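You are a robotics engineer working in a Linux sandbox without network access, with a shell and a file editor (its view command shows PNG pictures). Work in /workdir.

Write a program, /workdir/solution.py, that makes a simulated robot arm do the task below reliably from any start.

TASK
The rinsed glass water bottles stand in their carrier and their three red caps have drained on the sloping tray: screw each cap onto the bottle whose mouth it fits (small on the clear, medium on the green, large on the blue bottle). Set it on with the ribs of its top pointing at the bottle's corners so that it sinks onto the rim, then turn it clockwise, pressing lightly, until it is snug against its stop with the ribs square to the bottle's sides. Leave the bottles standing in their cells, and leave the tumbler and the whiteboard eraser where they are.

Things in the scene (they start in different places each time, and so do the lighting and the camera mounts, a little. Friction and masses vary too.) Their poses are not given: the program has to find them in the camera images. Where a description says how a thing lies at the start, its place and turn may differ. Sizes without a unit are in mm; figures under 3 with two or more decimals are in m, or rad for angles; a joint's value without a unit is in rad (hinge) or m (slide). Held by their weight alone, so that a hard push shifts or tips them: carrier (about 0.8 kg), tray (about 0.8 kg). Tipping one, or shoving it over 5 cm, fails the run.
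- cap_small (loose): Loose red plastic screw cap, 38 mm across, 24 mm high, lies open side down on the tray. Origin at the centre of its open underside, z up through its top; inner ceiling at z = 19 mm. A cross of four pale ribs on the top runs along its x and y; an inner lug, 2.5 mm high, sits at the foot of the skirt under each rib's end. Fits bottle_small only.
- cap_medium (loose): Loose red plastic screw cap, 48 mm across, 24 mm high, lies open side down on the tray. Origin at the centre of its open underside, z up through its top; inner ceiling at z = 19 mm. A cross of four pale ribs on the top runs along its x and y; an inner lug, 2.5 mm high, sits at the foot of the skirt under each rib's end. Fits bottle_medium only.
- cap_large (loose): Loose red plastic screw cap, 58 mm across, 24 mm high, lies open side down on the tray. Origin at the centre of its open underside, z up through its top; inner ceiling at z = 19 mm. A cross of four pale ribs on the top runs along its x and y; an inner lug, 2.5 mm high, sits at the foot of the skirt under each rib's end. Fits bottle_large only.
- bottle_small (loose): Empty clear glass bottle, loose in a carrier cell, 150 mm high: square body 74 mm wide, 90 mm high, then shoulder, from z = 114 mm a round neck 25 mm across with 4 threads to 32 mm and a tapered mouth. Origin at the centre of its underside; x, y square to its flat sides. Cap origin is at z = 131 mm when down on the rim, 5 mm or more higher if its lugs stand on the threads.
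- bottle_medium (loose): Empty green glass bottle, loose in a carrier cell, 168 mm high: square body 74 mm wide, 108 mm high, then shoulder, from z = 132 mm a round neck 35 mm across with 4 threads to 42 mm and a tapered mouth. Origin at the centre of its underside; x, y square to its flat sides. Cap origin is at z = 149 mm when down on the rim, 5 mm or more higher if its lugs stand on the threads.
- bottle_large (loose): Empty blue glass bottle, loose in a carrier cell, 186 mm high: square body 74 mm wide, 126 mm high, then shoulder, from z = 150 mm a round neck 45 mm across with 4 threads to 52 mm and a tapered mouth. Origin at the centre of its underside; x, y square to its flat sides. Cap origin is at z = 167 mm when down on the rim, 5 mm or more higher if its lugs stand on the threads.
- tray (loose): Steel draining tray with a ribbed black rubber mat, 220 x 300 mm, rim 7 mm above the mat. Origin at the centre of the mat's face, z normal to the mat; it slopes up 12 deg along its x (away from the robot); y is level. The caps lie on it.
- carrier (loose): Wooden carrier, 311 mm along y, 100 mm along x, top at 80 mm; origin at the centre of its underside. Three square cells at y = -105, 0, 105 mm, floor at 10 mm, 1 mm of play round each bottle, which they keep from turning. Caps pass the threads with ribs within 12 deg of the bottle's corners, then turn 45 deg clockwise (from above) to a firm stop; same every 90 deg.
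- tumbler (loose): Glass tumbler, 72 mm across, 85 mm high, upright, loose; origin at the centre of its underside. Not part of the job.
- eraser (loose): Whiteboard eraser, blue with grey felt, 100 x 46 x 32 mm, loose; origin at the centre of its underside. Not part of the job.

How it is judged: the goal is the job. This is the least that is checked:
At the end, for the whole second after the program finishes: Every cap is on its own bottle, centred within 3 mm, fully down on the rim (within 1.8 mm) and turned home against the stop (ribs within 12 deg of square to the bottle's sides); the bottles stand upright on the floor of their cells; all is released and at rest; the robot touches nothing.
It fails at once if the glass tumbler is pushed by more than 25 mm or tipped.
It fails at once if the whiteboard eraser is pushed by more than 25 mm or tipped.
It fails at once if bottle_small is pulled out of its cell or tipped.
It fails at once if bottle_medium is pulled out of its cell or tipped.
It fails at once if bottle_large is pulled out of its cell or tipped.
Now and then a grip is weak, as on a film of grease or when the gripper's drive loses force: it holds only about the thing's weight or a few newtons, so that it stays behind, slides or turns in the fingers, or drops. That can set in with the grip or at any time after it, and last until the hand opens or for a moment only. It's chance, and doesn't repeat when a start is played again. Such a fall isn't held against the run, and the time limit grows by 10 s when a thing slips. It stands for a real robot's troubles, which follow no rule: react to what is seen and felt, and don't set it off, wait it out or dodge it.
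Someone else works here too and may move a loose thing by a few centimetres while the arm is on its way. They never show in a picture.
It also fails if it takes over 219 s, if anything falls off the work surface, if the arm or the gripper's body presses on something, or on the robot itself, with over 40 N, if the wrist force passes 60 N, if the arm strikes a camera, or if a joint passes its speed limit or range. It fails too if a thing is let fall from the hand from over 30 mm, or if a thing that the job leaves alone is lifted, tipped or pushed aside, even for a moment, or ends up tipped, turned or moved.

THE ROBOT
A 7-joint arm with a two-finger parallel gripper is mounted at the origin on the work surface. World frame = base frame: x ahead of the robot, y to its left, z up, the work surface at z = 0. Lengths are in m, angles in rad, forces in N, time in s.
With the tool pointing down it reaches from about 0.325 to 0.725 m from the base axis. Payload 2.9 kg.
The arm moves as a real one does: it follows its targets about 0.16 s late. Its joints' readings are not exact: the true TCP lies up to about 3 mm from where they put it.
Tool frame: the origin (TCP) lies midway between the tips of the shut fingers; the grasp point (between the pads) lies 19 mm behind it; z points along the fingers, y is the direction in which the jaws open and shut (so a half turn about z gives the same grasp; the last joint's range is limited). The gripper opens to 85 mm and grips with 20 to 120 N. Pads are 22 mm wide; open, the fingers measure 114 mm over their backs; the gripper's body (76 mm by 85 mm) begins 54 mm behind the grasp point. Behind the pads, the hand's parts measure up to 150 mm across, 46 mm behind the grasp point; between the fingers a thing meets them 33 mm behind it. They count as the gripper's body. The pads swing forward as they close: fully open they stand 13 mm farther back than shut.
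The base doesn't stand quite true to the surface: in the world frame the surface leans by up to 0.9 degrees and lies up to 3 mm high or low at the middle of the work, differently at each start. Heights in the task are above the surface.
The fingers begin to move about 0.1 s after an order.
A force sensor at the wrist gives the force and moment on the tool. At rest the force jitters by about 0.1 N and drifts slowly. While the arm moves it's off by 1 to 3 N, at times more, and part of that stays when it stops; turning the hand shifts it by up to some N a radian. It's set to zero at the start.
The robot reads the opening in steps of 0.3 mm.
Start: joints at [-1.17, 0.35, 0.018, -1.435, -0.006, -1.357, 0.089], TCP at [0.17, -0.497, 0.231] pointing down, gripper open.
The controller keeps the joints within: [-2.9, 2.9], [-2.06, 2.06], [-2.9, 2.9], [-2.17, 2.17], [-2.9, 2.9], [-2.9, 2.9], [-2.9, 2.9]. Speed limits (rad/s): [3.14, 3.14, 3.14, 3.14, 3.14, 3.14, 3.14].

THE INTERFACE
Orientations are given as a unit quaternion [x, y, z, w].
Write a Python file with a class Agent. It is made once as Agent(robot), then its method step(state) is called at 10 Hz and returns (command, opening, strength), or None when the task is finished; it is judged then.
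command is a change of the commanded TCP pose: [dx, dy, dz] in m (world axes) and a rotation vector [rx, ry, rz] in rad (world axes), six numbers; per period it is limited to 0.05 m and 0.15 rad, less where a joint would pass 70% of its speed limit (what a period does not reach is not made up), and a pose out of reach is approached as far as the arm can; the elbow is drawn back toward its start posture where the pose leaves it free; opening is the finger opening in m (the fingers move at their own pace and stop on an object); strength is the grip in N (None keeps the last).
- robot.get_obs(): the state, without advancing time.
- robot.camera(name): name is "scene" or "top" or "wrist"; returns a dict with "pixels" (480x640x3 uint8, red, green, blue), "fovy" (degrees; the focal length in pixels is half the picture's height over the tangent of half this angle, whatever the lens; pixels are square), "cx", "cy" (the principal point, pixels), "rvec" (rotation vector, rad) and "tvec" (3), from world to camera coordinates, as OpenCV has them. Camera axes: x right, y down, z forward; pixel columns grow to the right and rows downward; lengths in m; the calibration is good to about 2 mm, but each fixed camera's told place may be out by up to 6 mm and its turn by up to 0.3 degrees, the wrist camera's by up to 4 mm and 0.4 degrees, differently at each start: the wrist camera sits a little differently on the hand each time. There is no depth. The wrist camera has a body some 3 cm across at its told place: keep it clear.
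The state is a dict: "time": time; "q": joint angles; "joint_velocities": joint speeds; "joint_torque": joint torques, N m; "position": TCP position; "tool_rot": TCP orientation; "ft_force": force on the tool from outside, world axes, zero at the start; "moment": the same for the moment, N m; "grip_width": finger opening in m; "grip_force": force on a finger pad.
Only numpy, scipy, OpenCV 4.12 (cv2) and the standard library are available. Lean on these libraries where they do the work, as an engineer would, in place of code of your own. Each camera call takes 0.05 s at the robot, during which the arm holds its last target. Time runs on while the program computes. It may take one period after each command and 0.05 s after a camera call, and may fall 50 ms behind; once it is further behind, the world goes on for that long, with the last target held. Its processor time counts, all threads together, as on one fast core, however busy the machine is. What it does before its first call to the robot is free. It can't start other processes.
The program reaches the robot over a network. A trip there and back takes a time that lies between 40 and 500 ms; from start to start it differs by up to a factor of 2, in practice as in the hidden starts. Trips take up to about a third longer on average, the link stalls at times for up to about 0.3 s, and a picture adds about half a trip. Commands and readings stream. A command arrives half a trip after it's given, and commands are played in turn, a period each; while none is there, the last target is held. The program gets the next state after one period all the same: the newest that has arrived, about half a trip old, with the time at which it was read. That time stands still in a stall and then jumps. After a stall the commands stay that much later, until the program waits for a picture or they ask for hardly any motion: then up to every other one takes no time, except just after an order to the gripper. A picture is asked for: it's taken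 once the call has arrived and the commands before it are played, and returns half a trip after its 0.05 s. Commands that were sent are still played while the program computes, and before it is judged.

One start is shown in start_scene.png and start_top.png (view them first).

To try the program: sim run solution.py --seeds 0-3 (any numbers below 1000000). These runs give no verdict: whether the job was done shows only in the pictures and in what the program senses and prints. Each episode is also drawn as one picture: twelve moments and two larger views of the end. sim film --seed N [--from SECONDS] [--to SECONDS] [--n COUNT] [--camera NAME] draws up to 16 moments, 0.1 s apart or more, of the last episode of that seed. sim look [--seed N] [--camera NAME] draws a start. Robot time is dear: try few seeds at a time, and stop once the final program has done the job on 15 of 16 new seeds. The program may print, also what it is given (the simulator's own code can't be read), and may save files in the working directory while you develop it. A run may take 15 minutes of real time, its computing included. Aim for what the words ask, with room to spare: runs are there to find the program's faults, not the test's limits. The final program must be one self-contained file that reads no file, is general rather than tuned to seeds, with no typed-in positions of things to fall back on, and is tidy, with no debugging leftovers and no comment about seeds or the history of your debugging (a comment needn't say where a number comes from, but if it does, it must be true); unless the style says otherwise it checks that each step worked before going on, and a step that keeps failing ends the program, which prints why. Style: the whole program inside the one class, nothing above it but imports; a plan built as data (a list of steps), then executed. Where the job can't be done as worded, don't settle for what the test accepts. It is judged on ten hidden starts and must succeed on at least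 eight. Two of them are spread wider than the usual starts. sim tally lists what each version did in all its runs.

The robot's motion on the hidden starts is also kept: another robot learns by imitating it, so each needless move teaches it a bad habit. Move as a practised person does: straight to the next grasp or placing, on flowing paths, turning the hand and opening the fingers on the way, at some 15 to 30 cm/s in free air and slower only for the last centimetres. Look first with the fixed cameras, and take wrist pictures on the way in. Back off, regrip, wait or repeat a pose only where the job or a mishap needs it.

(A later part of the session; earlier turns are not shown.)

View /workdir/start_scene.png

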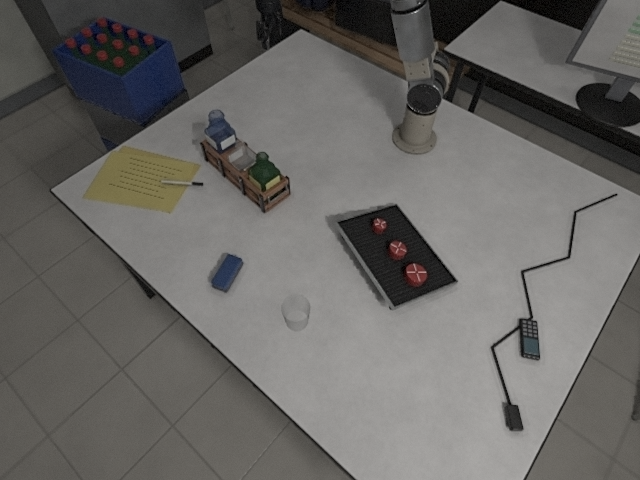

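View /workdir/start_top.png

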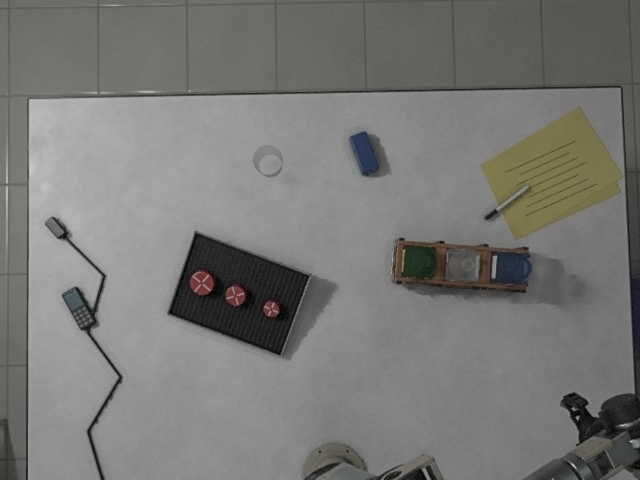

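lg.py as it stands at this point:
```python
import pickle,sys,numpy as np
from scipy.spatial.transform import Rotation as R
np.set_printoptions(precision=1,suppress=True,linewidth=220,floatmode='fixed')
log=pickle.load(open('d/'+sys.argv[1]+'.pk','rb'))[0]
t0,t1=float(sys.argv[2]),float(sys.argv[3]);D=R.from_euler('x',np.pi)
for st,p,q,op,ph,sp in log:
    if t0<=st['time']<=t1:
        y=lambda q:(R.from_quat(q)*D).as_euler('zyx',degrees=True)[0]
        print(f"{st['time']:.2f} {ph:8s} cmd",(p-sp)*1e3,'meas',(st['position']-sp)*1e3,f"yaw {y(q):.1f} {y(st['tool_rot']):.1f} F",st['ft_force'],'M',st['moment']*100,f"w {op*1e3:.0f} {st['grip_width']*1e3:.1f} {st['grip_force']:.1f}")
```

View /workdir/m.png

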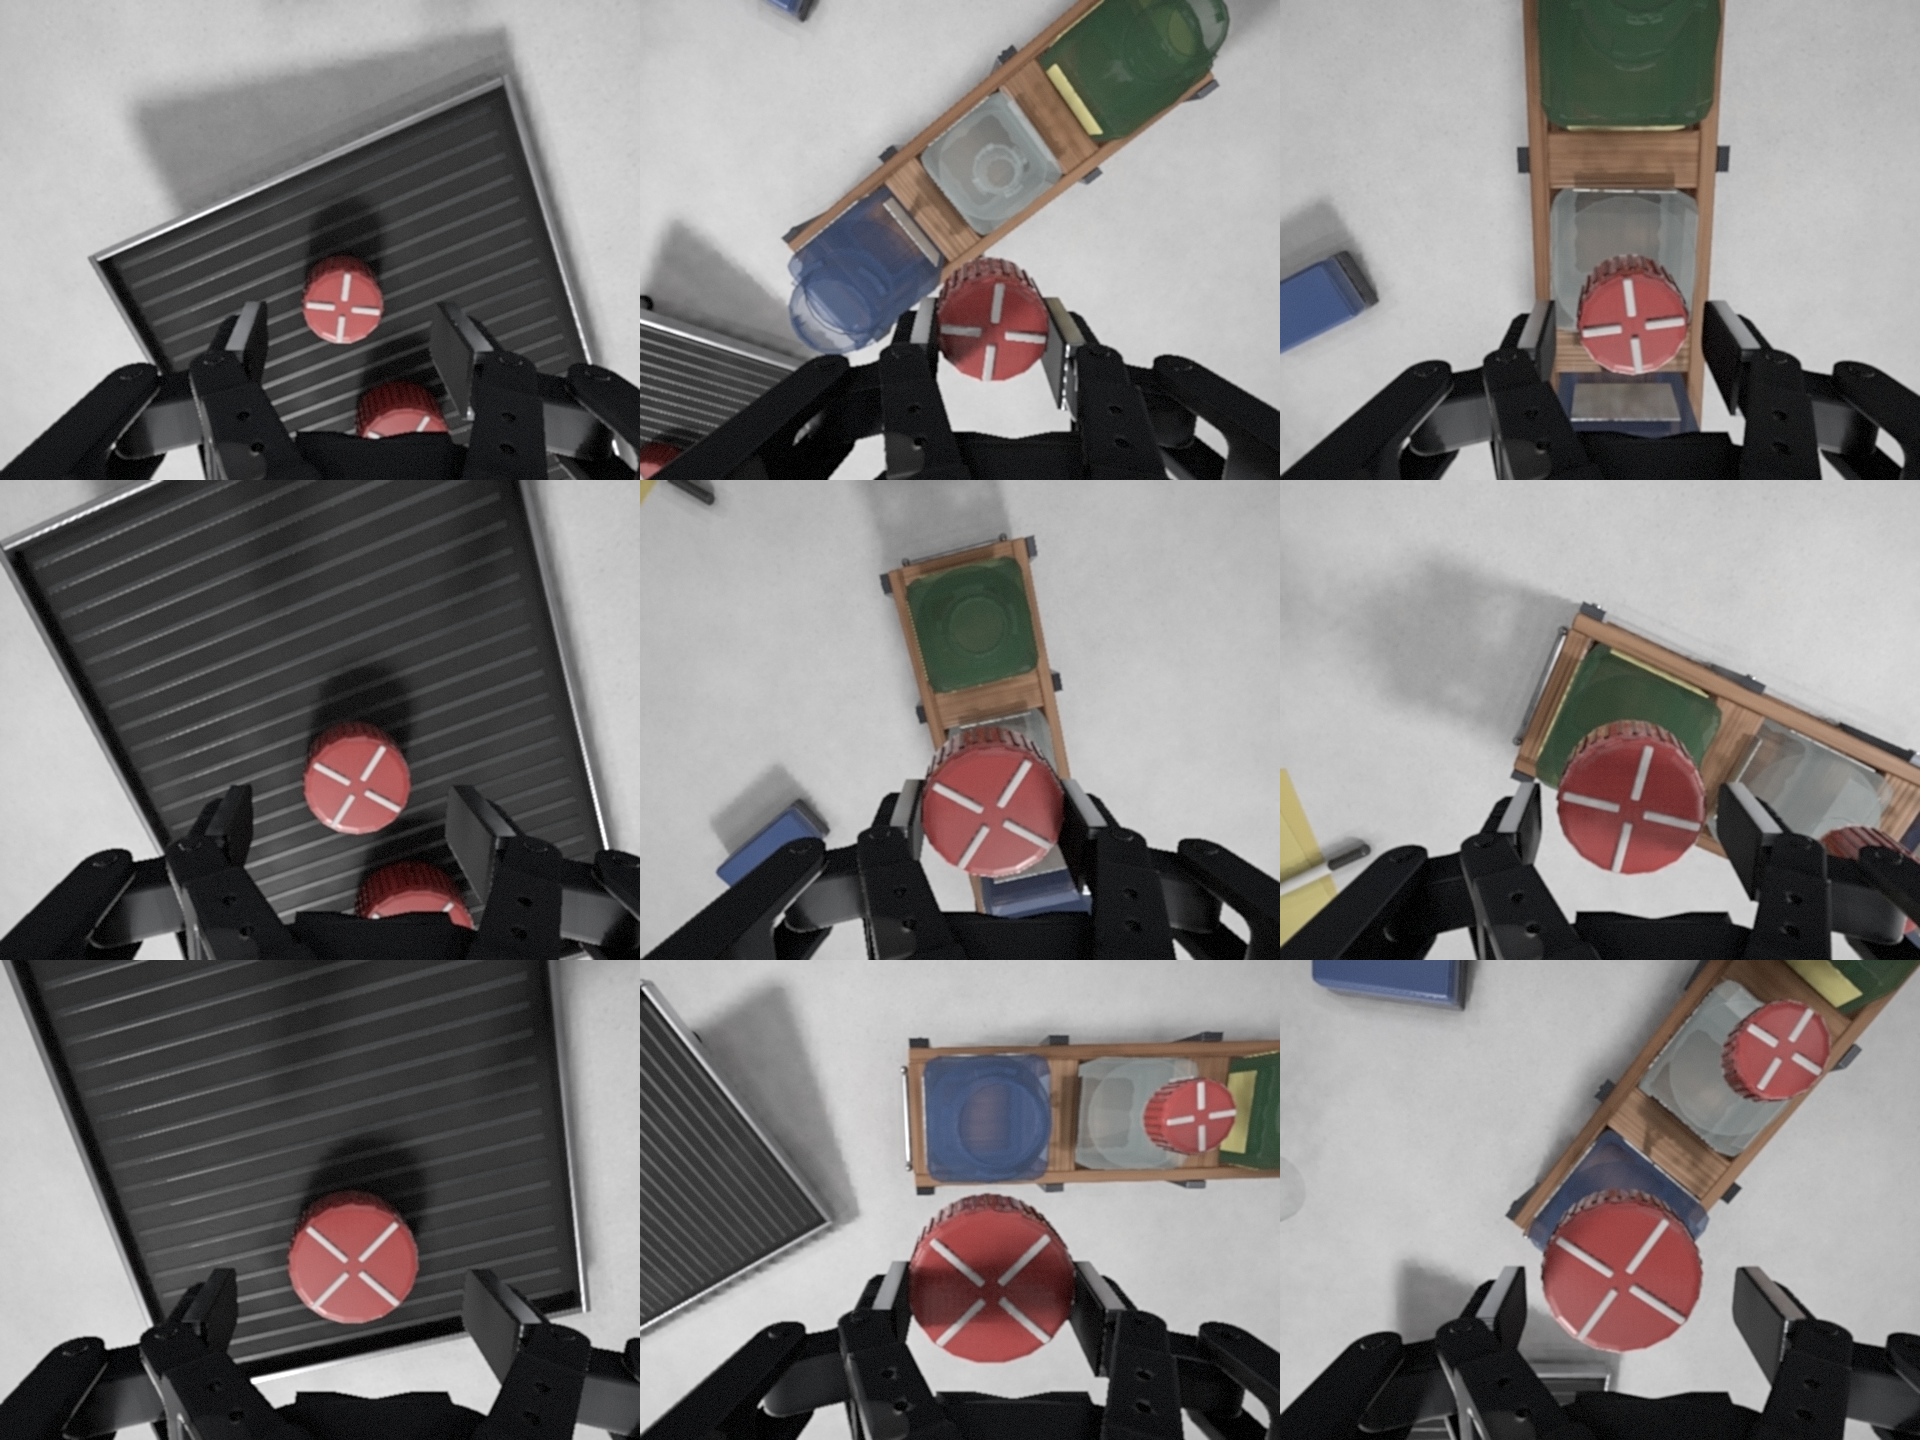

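```bash
cd /workdir; python3 - <<'E'
import pickle,numpy as np,cv2
import matplotlib
E
cat > pl.py <<'E'
import pickle,sys,numpy as np,cv2
from scipy.spatial.transform import Rotation as R
log=pickle.load(open('d/'+sys.argv[1]+'.pk','rb'))[0]
t0,t1=float(sys.argv[2]),float(sys.argv[3]);D=R.from_euler('x',np.pi)
L=[l for l in log if t0<=l[0]['time']<=t1];t=np.array([l[0]['time'] for l in L])
y=lambda q:(R.from_quat(q)*D).as_euler('zyx',degrees=True)
g=lambda k:np.array([l[0][k] for l in L])
sp=np.array([l[5] for l in L]);cmd=(np.array([l[1] for l in L])-sp)*1e3;me=(g('position')-sp)*1e3
cols=[(0,0,255),(0,160,0),(255,0,0),(0,170,200),(200,0,200),(200,200,0),(0,0,0)]
W,H=1900,230
def panel(name,series,lo,hi,step):
    im=np.full((H,W,3),255,np.uint8);X=lambda t:((t-t0)/(t1-t0)*(W-1));Y=lambda v:np.clip((hi-v)/(hi-lo)*(H-1),-5,H+5)
    for v in np.arange(np.ceil(lo/step)*step,hi,step): cv2.line(im,(0,int(Y(v))),(W,int(Y(v))),(225,)*3);cv2.putText(im,'%g'%round(v,3),(0,int(Y(v))),0,.4,(0,0,0))
    for s in np.arange(np.ceil(t0),t1): cv2.line(im,(int(X(s)),0),(int(X(s)),H),(225,)*3);cv2.putText(im,'%d'%s,(int(X(s)),H-3),0,.4,(0,0,0))
    for i in range(1,len(L)):
        if L[i][4]!=L[i-1][4]: cv2.putText(im,'|'+L[i][4],(int(X(t[i]))-2,12),0,.45,(90,90,90))
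    for A,th in series:
        for k in range(A.shape[1]): cv2.polylines(im,[np.c_[X(t),Y(A[:,k])].astype(np.int32)],False,cols[k],th,cv2.LINE_AA)
    cv2.putText(im,name,(40,30),0,.6,(0,0,0));im[-1]=0;return im
q=g('q');yw=y(g('tool_rot'));yc=y(np.array([l[2] for l in L]))
cv2.imwrite('m.png',np.vstack([panel('pos',[(cmd,1),(me,2)],-8,28,4),panel('F',[(g('ft_force'),2)],-10,20,5),panel('Mz*100, width, gripF',[(np.c_[g('moment')[:,2]*100,g('grip_width')*1e3,g('grip_force')],2)],-10,70,10),panel('yaw, tilts*10',[(yw*[1,10,10],2),(yc*[1,10,10],1)],-180,180,45),panel('qd',[(g('joint_velocities'),1)],-.3,.3,.1)]))
E
python3 pl.py r1811726 23 64; python3 lg.py r1811726 43 47.5 | cut -c1-170
```

View /workdir/m.png

```text
43.05 approach cmd [ 0.6 23.7 67.7] meas [-0.1  1.0 -8.4] yaw -163.7 -170.6 F [ 0.1 -0.2 -0.1] M [ 2.1 -3.9  0.8] w 64 63.9 0.0
43.16 approach cmd [ 2.0 49.7 69.2] meas [-2.2  2.0 -6.1] yaw -161.4 -170.2 F [-0.8 -0.2 -0.2] M [3.5 0.6 0.4] w 64 63.9 0.0
43.25 approach cmd [ 3.5 75.9 69.2] meas [-2.4  2.0  1.1] yaw -158.8 -169.5 F [-0.1 -0.2 -0.2] M [ 2.6 -3.1  0.1] w 64 63.9 0.0
43.35 approach cmd [  5.0 102.0  69.2] meas [-1.0  2.6 13.9] yaw -156.0 -168.5 F [ 0.1 -0.1  0.1] M [ 4.1 -0.3  0.5] w 64 63.9 0.0
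43.47 approach cmd [  6.4 128.2  69.2] meas [-0.3  4.0 25.6] yaw -153.1 -167.6 F [ 0.3  0.1 -0.2] M [ 1.6 -1.0  0.0] w 64 63.9 0.0
43.49 approach cmd [  7.9 154.4  69.2] meas [-0.4  4.7 28.4] yaw -149.9 -167.4 F [ 0.0 -0.3 -0.8] M [ 1.2 -0.3 -1.1] w 64 63.9 0.0
43.59 approach cmd [  9.4 180.5  69.2] meas [-0.4  8.1 43.4] yaw -146.6 -166.3 F [-0.0 -0.5  0.0] M [ 0.5 -0.8 -0.2] w 64 63.9 0.0
43.73 approach cmd [ 10.9 206.7  69.2] meas [-1.6 21.6 63.0] yaw -143.1 -164.5 F [-0.9 -2.6 -0.1] M [-17.4   3.7   1.3] w 64 63.9 0.0
43.80 approach cmd [ 12.3 232.8  69.2] meas [ 4.1 39.8 67.8] yaw -139.6 -162.5 F [1.3 0.2 0.7] M [-4.5 -3.3  1.0] w 80 63.9 0.0
43.80 approach cmd [ 13.8 259.0  69.2] meas [ 4.1 39.8 67.8] yaw -136.0 -162.5 F [1.3 0.2 0.7] M [-4.5 -3.3  1.0] w 80 63.9 0.0
44.02 approach cmd [ 15.3 285.2  69.1] meas [  8.6 105.3  70.8] yaw -132.4 -155.6 F [ 0.3 -0.8  0.4] M [0.8 0.5 0.1] w 80 63.9 0.0
44.12 approach cmd [ 16.7 310.8  64.6] meas [  9.8 131.2  71.1] yaw -128.7 -152.7 F [ 0.8 -1.1  0.4] M [-0.2  2.2  0.6] w 80 63.9 0.0
44.26 approach cmd [ 17.8 330.9  48.2] meas [  9.9 155.1  70.4] yaw -125.1 -149.8 F [ 0.1 -0.0  0.2] M [-0.3  1.3 -0.0] w 80 63.9 0.0
44.32 approach cmd [ 18.8 348.0  28.4] meas [ 10.0 163.8  69.8] yaw -121.5 -148.7 F [-0.5 -0.2  0.1] M [-0.3  2.2  0.2] w 80 63.9 0.0
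44.42 approach cmd [ 19.7 365.0   8.5] meas [ 10.6 182.1  69.7] yaw -118.0 -146.4 F [-1.2 -1.0  0.5] M [-7.0  4.9  0.3] w 80 63.9 0.0
44.56 approach cmd [ 20.7 381.9 -11.5] meas [ 13.6 221.6  69.6] yaw -114.6 -141.2 F [-0.8 -0.6 -0.2] M [0.0 3.5 0.3] w 80 78.7 0.0
44.62 approach cmd [ 21.7 399.6 -30.8] meas [ 14.6 241.6  69.5] yaw -111.2 -138.5 F [-1.2 -0.6 -0.4] M [ 0.6  5.4 -0.7] w 80 79.9 0.0
44.77 approach cmd [ 23.0 422.0 -43.8] meas [ 16.5 280.4  68.9] yaw -108.1 -133.2 F [ 0.3 -0.6  0.5] M [-0.7  6.1  0.6] w 80 79.9 0.0
44.83 approach cmd [ 24.4 447.5 -49.4] meas [ 17.5 294.8  68.1] yaw -105.1 -131.1 F [ 0.3 -0.2  0.7] M [-1.4  4.2 -0.9] w 80 79.9 0.0
44.92 approach cmd [ 25.8 473.3 -54.1] meas [ 18.8 318.2  59.9] yaw -102.3 -127.4 F [-0.5 -0.4  0.8] M [1.0 6.0 2.4] w 80 79.9 0.0
45.04 approach cmd [ 27.3 499.0 -58.8] meas [ 20.0 340.8  41.5] yaw -99.7 -123.3 F [-0.1 -0.4  0.1] M [-0.2  6.3  1.6] w 80 79.9 0.0
45.17 approach cmd [ 28.7 524.7 -63.5] meas [ 21.4 362.8  18.0] yaw -97.4 -118.9 F [-0.2  0.6  0.5] M [-1.3  7.7  0.0] w 80 79.9 0.0
45.26 approach cmd [ 30.1 549.7 -68.0] meas [ 22.4 378.7   0.1] yaw -95.4 -115.7 F [-1.4 -1.5  0.5] M [-1.2  9.0  0.6] w 80 79.9 0.0
45.36 approach cmd [ 31.3 570.5 -71.8] meas [ 23.5 396.6 -18.2] yaw -93.7 -112.4 F [-0.1  0.4 -0.3] M [-1.5  9.1 -0.5] w 80 79.9 0.0
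45.42 approach cmd [ 32.2 586.7 -74.8] meas [ 24.3 407.9 -27.1] yaw -92.3 -110.6 F [-1.0 -0.1 -0.4] M [-3.9 11.0 -0.2] w 80 79.9 0.0
45.49 approach cmd [ 32.9 598.2 -76.9] meas [ 25.0 422.9 -36.3] yaw -91.3 -108.3 F [-0.3 -0.4 -0.8] M [0.6 6.4 0.5] w 80 79.9 0.0
45.67 approach cmd [ 33.2 604.7 -78.0] meas [ 26.6 461.7 -50.5] yaw -90.7 -103.5 F [ 0.5 -0.9 -0.4] M [-4.1  9.2 -0.6] w 80 79.9 0.0
45.76 approach cmd [ 33.4 607.6 -78.6] meas [ 28.1 485.6 -55.1] yaw -90.4 -101.1 F [-0.7 -0.0 -0.7] M [-3.3 10.2  0.4] w 80 79.9 0.0
45.83 grasp    cmd [ 32.9 608.2 -80.3] meas [ 28.9 503.2 -58.4] yaw -90.4 -99.4 F [-0.9 -0.2  0.5] M [-1.4 10.7  0.6] w 80 79.9 0.0
46.60 grasp    cmd [ 31.6 610.0 -85.7] meas [ 34.2 608.3 -79.2] yaw -90.4 -90.4 F [ 0.0 -0.1 -0.3] M [-2.9 14.4 -0.6] w 80 79.9 0.0
46.75 grasp    cmd [ 31.4 611.9 -94.9] meas [ 34.5 608.6 -79.4] yaw -90.4 -90.4 F [-0.1 -0.0 -0.1] M [-2.5 12.6  0.7] w 80 79.9 0.0
46.83 grasp    cmd [  33.5  612.6 -105.3] meas [ 34.6 608.6 -79.5] yaw -90.4 -90.4 F [-0.1 -0.1 -0.2] M [-2.8 13.1 -0.5] w 80 79.9 0.0
46.93 grasp    cmd [  35.4  613.3 -114.6] meas [ 34.6 608.7 -79.5] yaw -90.4 -90.4 F [ 0.2 -0.1 -0.1] M [-3.8 11.8  0.5] w 80 79.9 0.0
47.04 grasp    cmd [  36.6  613.7 -120.2] meas [ 34.6 608.2 -80.3] yaw -90.4 -90.3 F [0.4 0.1 0.2] M [-1.5 11.6 -0.2] w 80 79.9 0.0
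47.14 grasp    cmd [  37.0  613.8 -122.1] meas [ 34.1 609.2 -83.1] yaw -90.4 -90.3 F [-0.1 -0.1 -0.3] M [-3.3 13.4  0.2] w 80 79.9 0.0
47.23 grasp    cmd [  37.0  613.8 -122.1] meas [ 33.9 611.9 -88.1] yaw -90.4 -90.3 F [-0.1  0.2 -0.0] M [-1.7 13.1  0.0] w 0 79.9 0.0
47.33 grasp    cmd [  37.0  613.8 -122.1] meas [ 34.4 614.1 -96.3] yaw -90.4 -90.3 F [-0.1 -0.3 -0.2] M [-0.7 15.7  1.2] w 0 79.9 0.0
47.43 grasp    cmd [  37.0  613.8 -122.1] meas [  35.8  614.8 -105.3] yaw -90.4 -90.3 F [-0.1 -0.3  0.0] M [-3.3 15.3  0.4] w 0 79.9 0.0
Traceback (most recent call last):
  File "<stdin>", line 2, in <module>
ModuleNotFoundError: No module named 'matplotlib'
```

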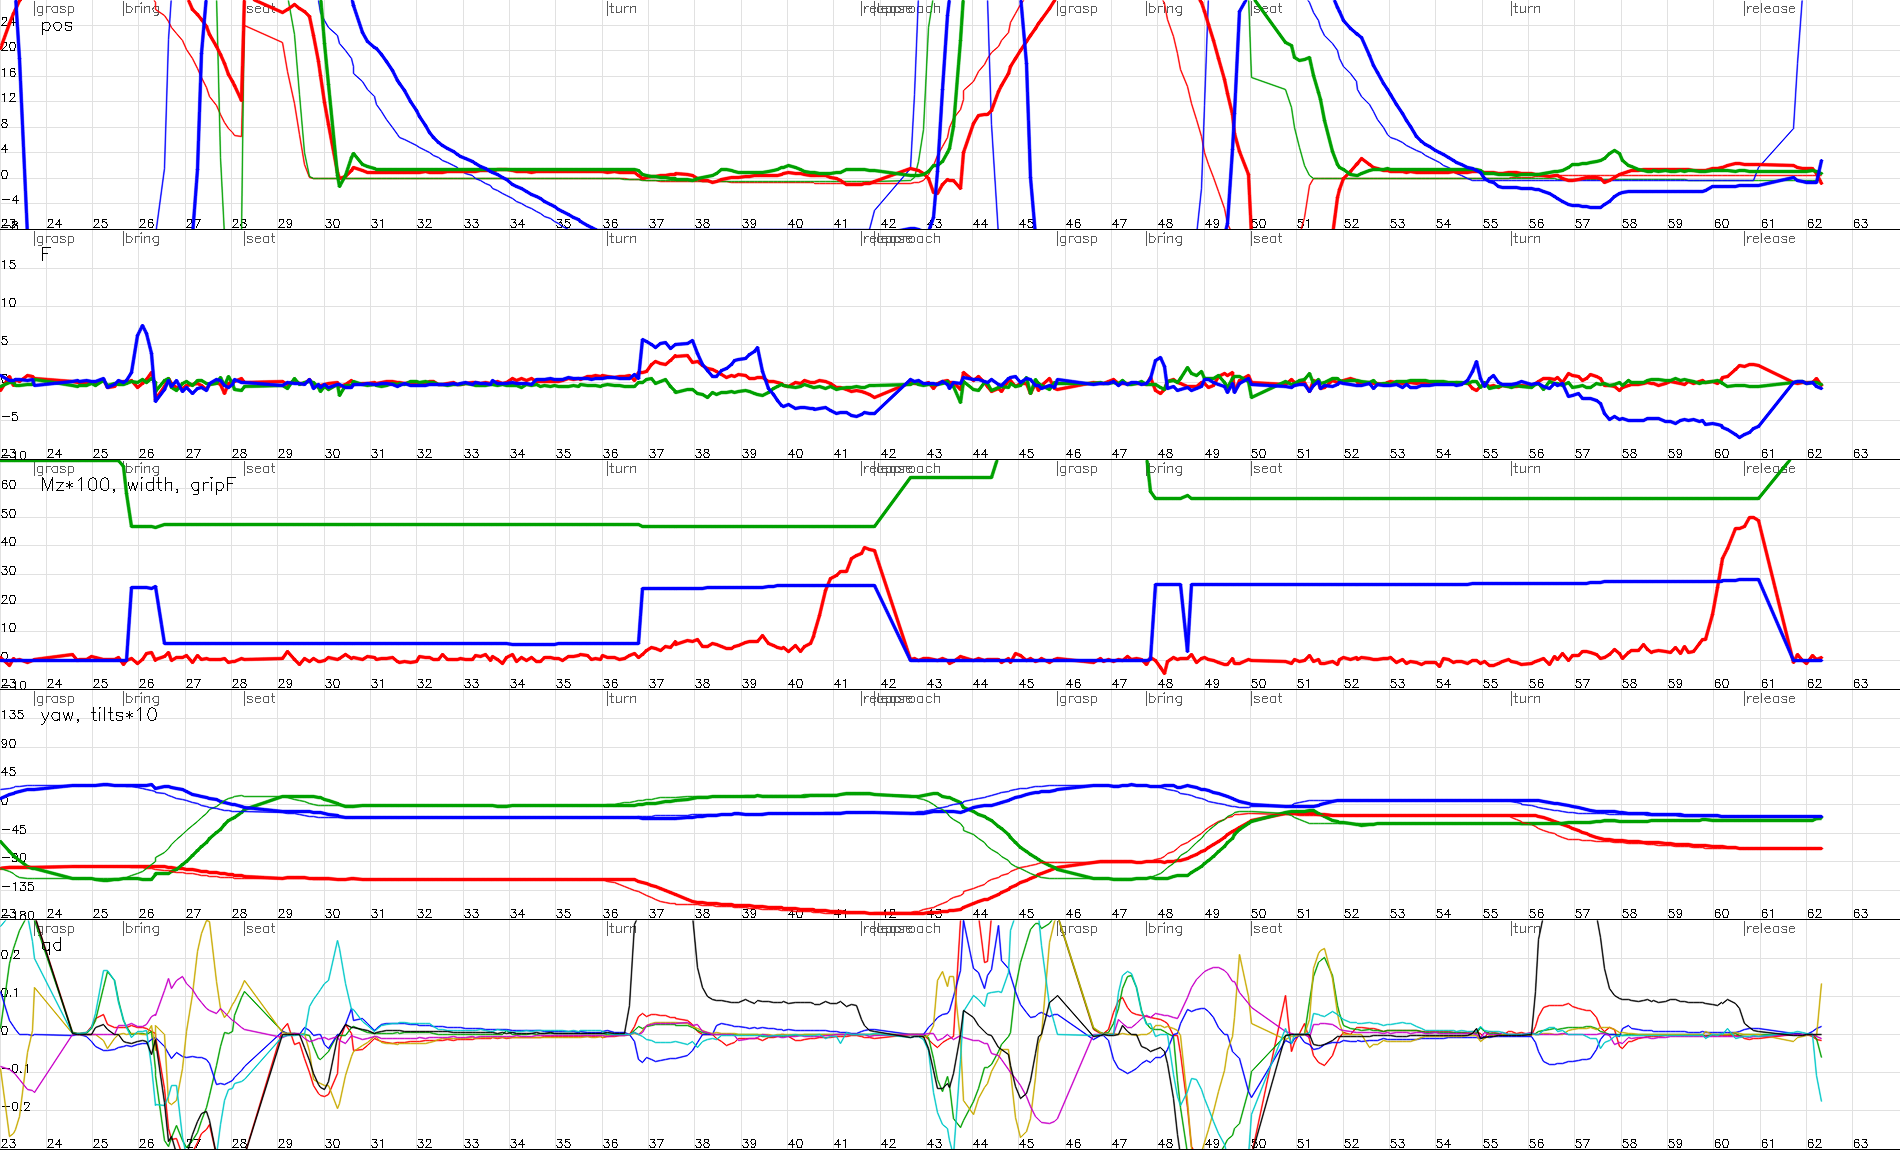

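```bash
cd /workdir; cat > cal.part <<'E'

    def execute(self):
        self.target = self.measured(); self.phase='cal'
        yield from self.survey(None)
        def shot(tag):
            for _ in range(5): yield np.zeros(6)
            self.phase=tag
            return self.picture('wrist')
        for j,job in enumerate(self.jobs):
            n=job.top[0].apply([0,0,1]); rot=job.top[0]*Rotation.from_euler('z',-np.pi/2 if j!=1 else -1.2)*self.DOWN
            yield from self.travel([job.top[1]+n*0.09],rot)
            v=yield from shot(f'cap{j}'); job.top,q=self.fit_cap(v,job,job.top,0.04)
            if j==0: self.target=self.measured()
            assert q>0.6
            for h in (0.03,-0.015):
                yield from self.travel([job.top[1]+n*h],rot,over=False); yield from shot(f'cap{j}')
            yield from self.travel([job.top[1]+n*0.03],rot,over=False)
        rot=job.top[0]*self.DOWN
        yield from self.travel([job.top[1]+n*0.031],rot,over=False); yield from shot('cap2')
        for j,job in enumerate(self.jobs):
            rot=Rotation.from_euler('z',[-1.57,-0.8,0.3][j])*self.DOWN
            for z in (0.225,0.33)[::1 if j!=1 else -1]:
                p=self.bottle(job)[1]-rot.apply([0.055,0,0]);p[2]=z
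                yield from self.travel([p],rot); yield from shot(f'car{j}')
E
cat head.part motion.part vision.part cal.part dev.part > cal.py; sim run cal.py --seeds 3
```

```text
seed 3: ran (45.93 s, 0.17 s of it while the program computed)
  peaks (forces smoothed over 0.04 s; joint_speed as a share of its limit): {'wrist_N': 1.73, 'joint_speed': 0.47}
  printed:
    cal 1.0
    saved r1826898
seed 3 drawn, picture: /workdir/pics/film_18_3.png
1 run
```

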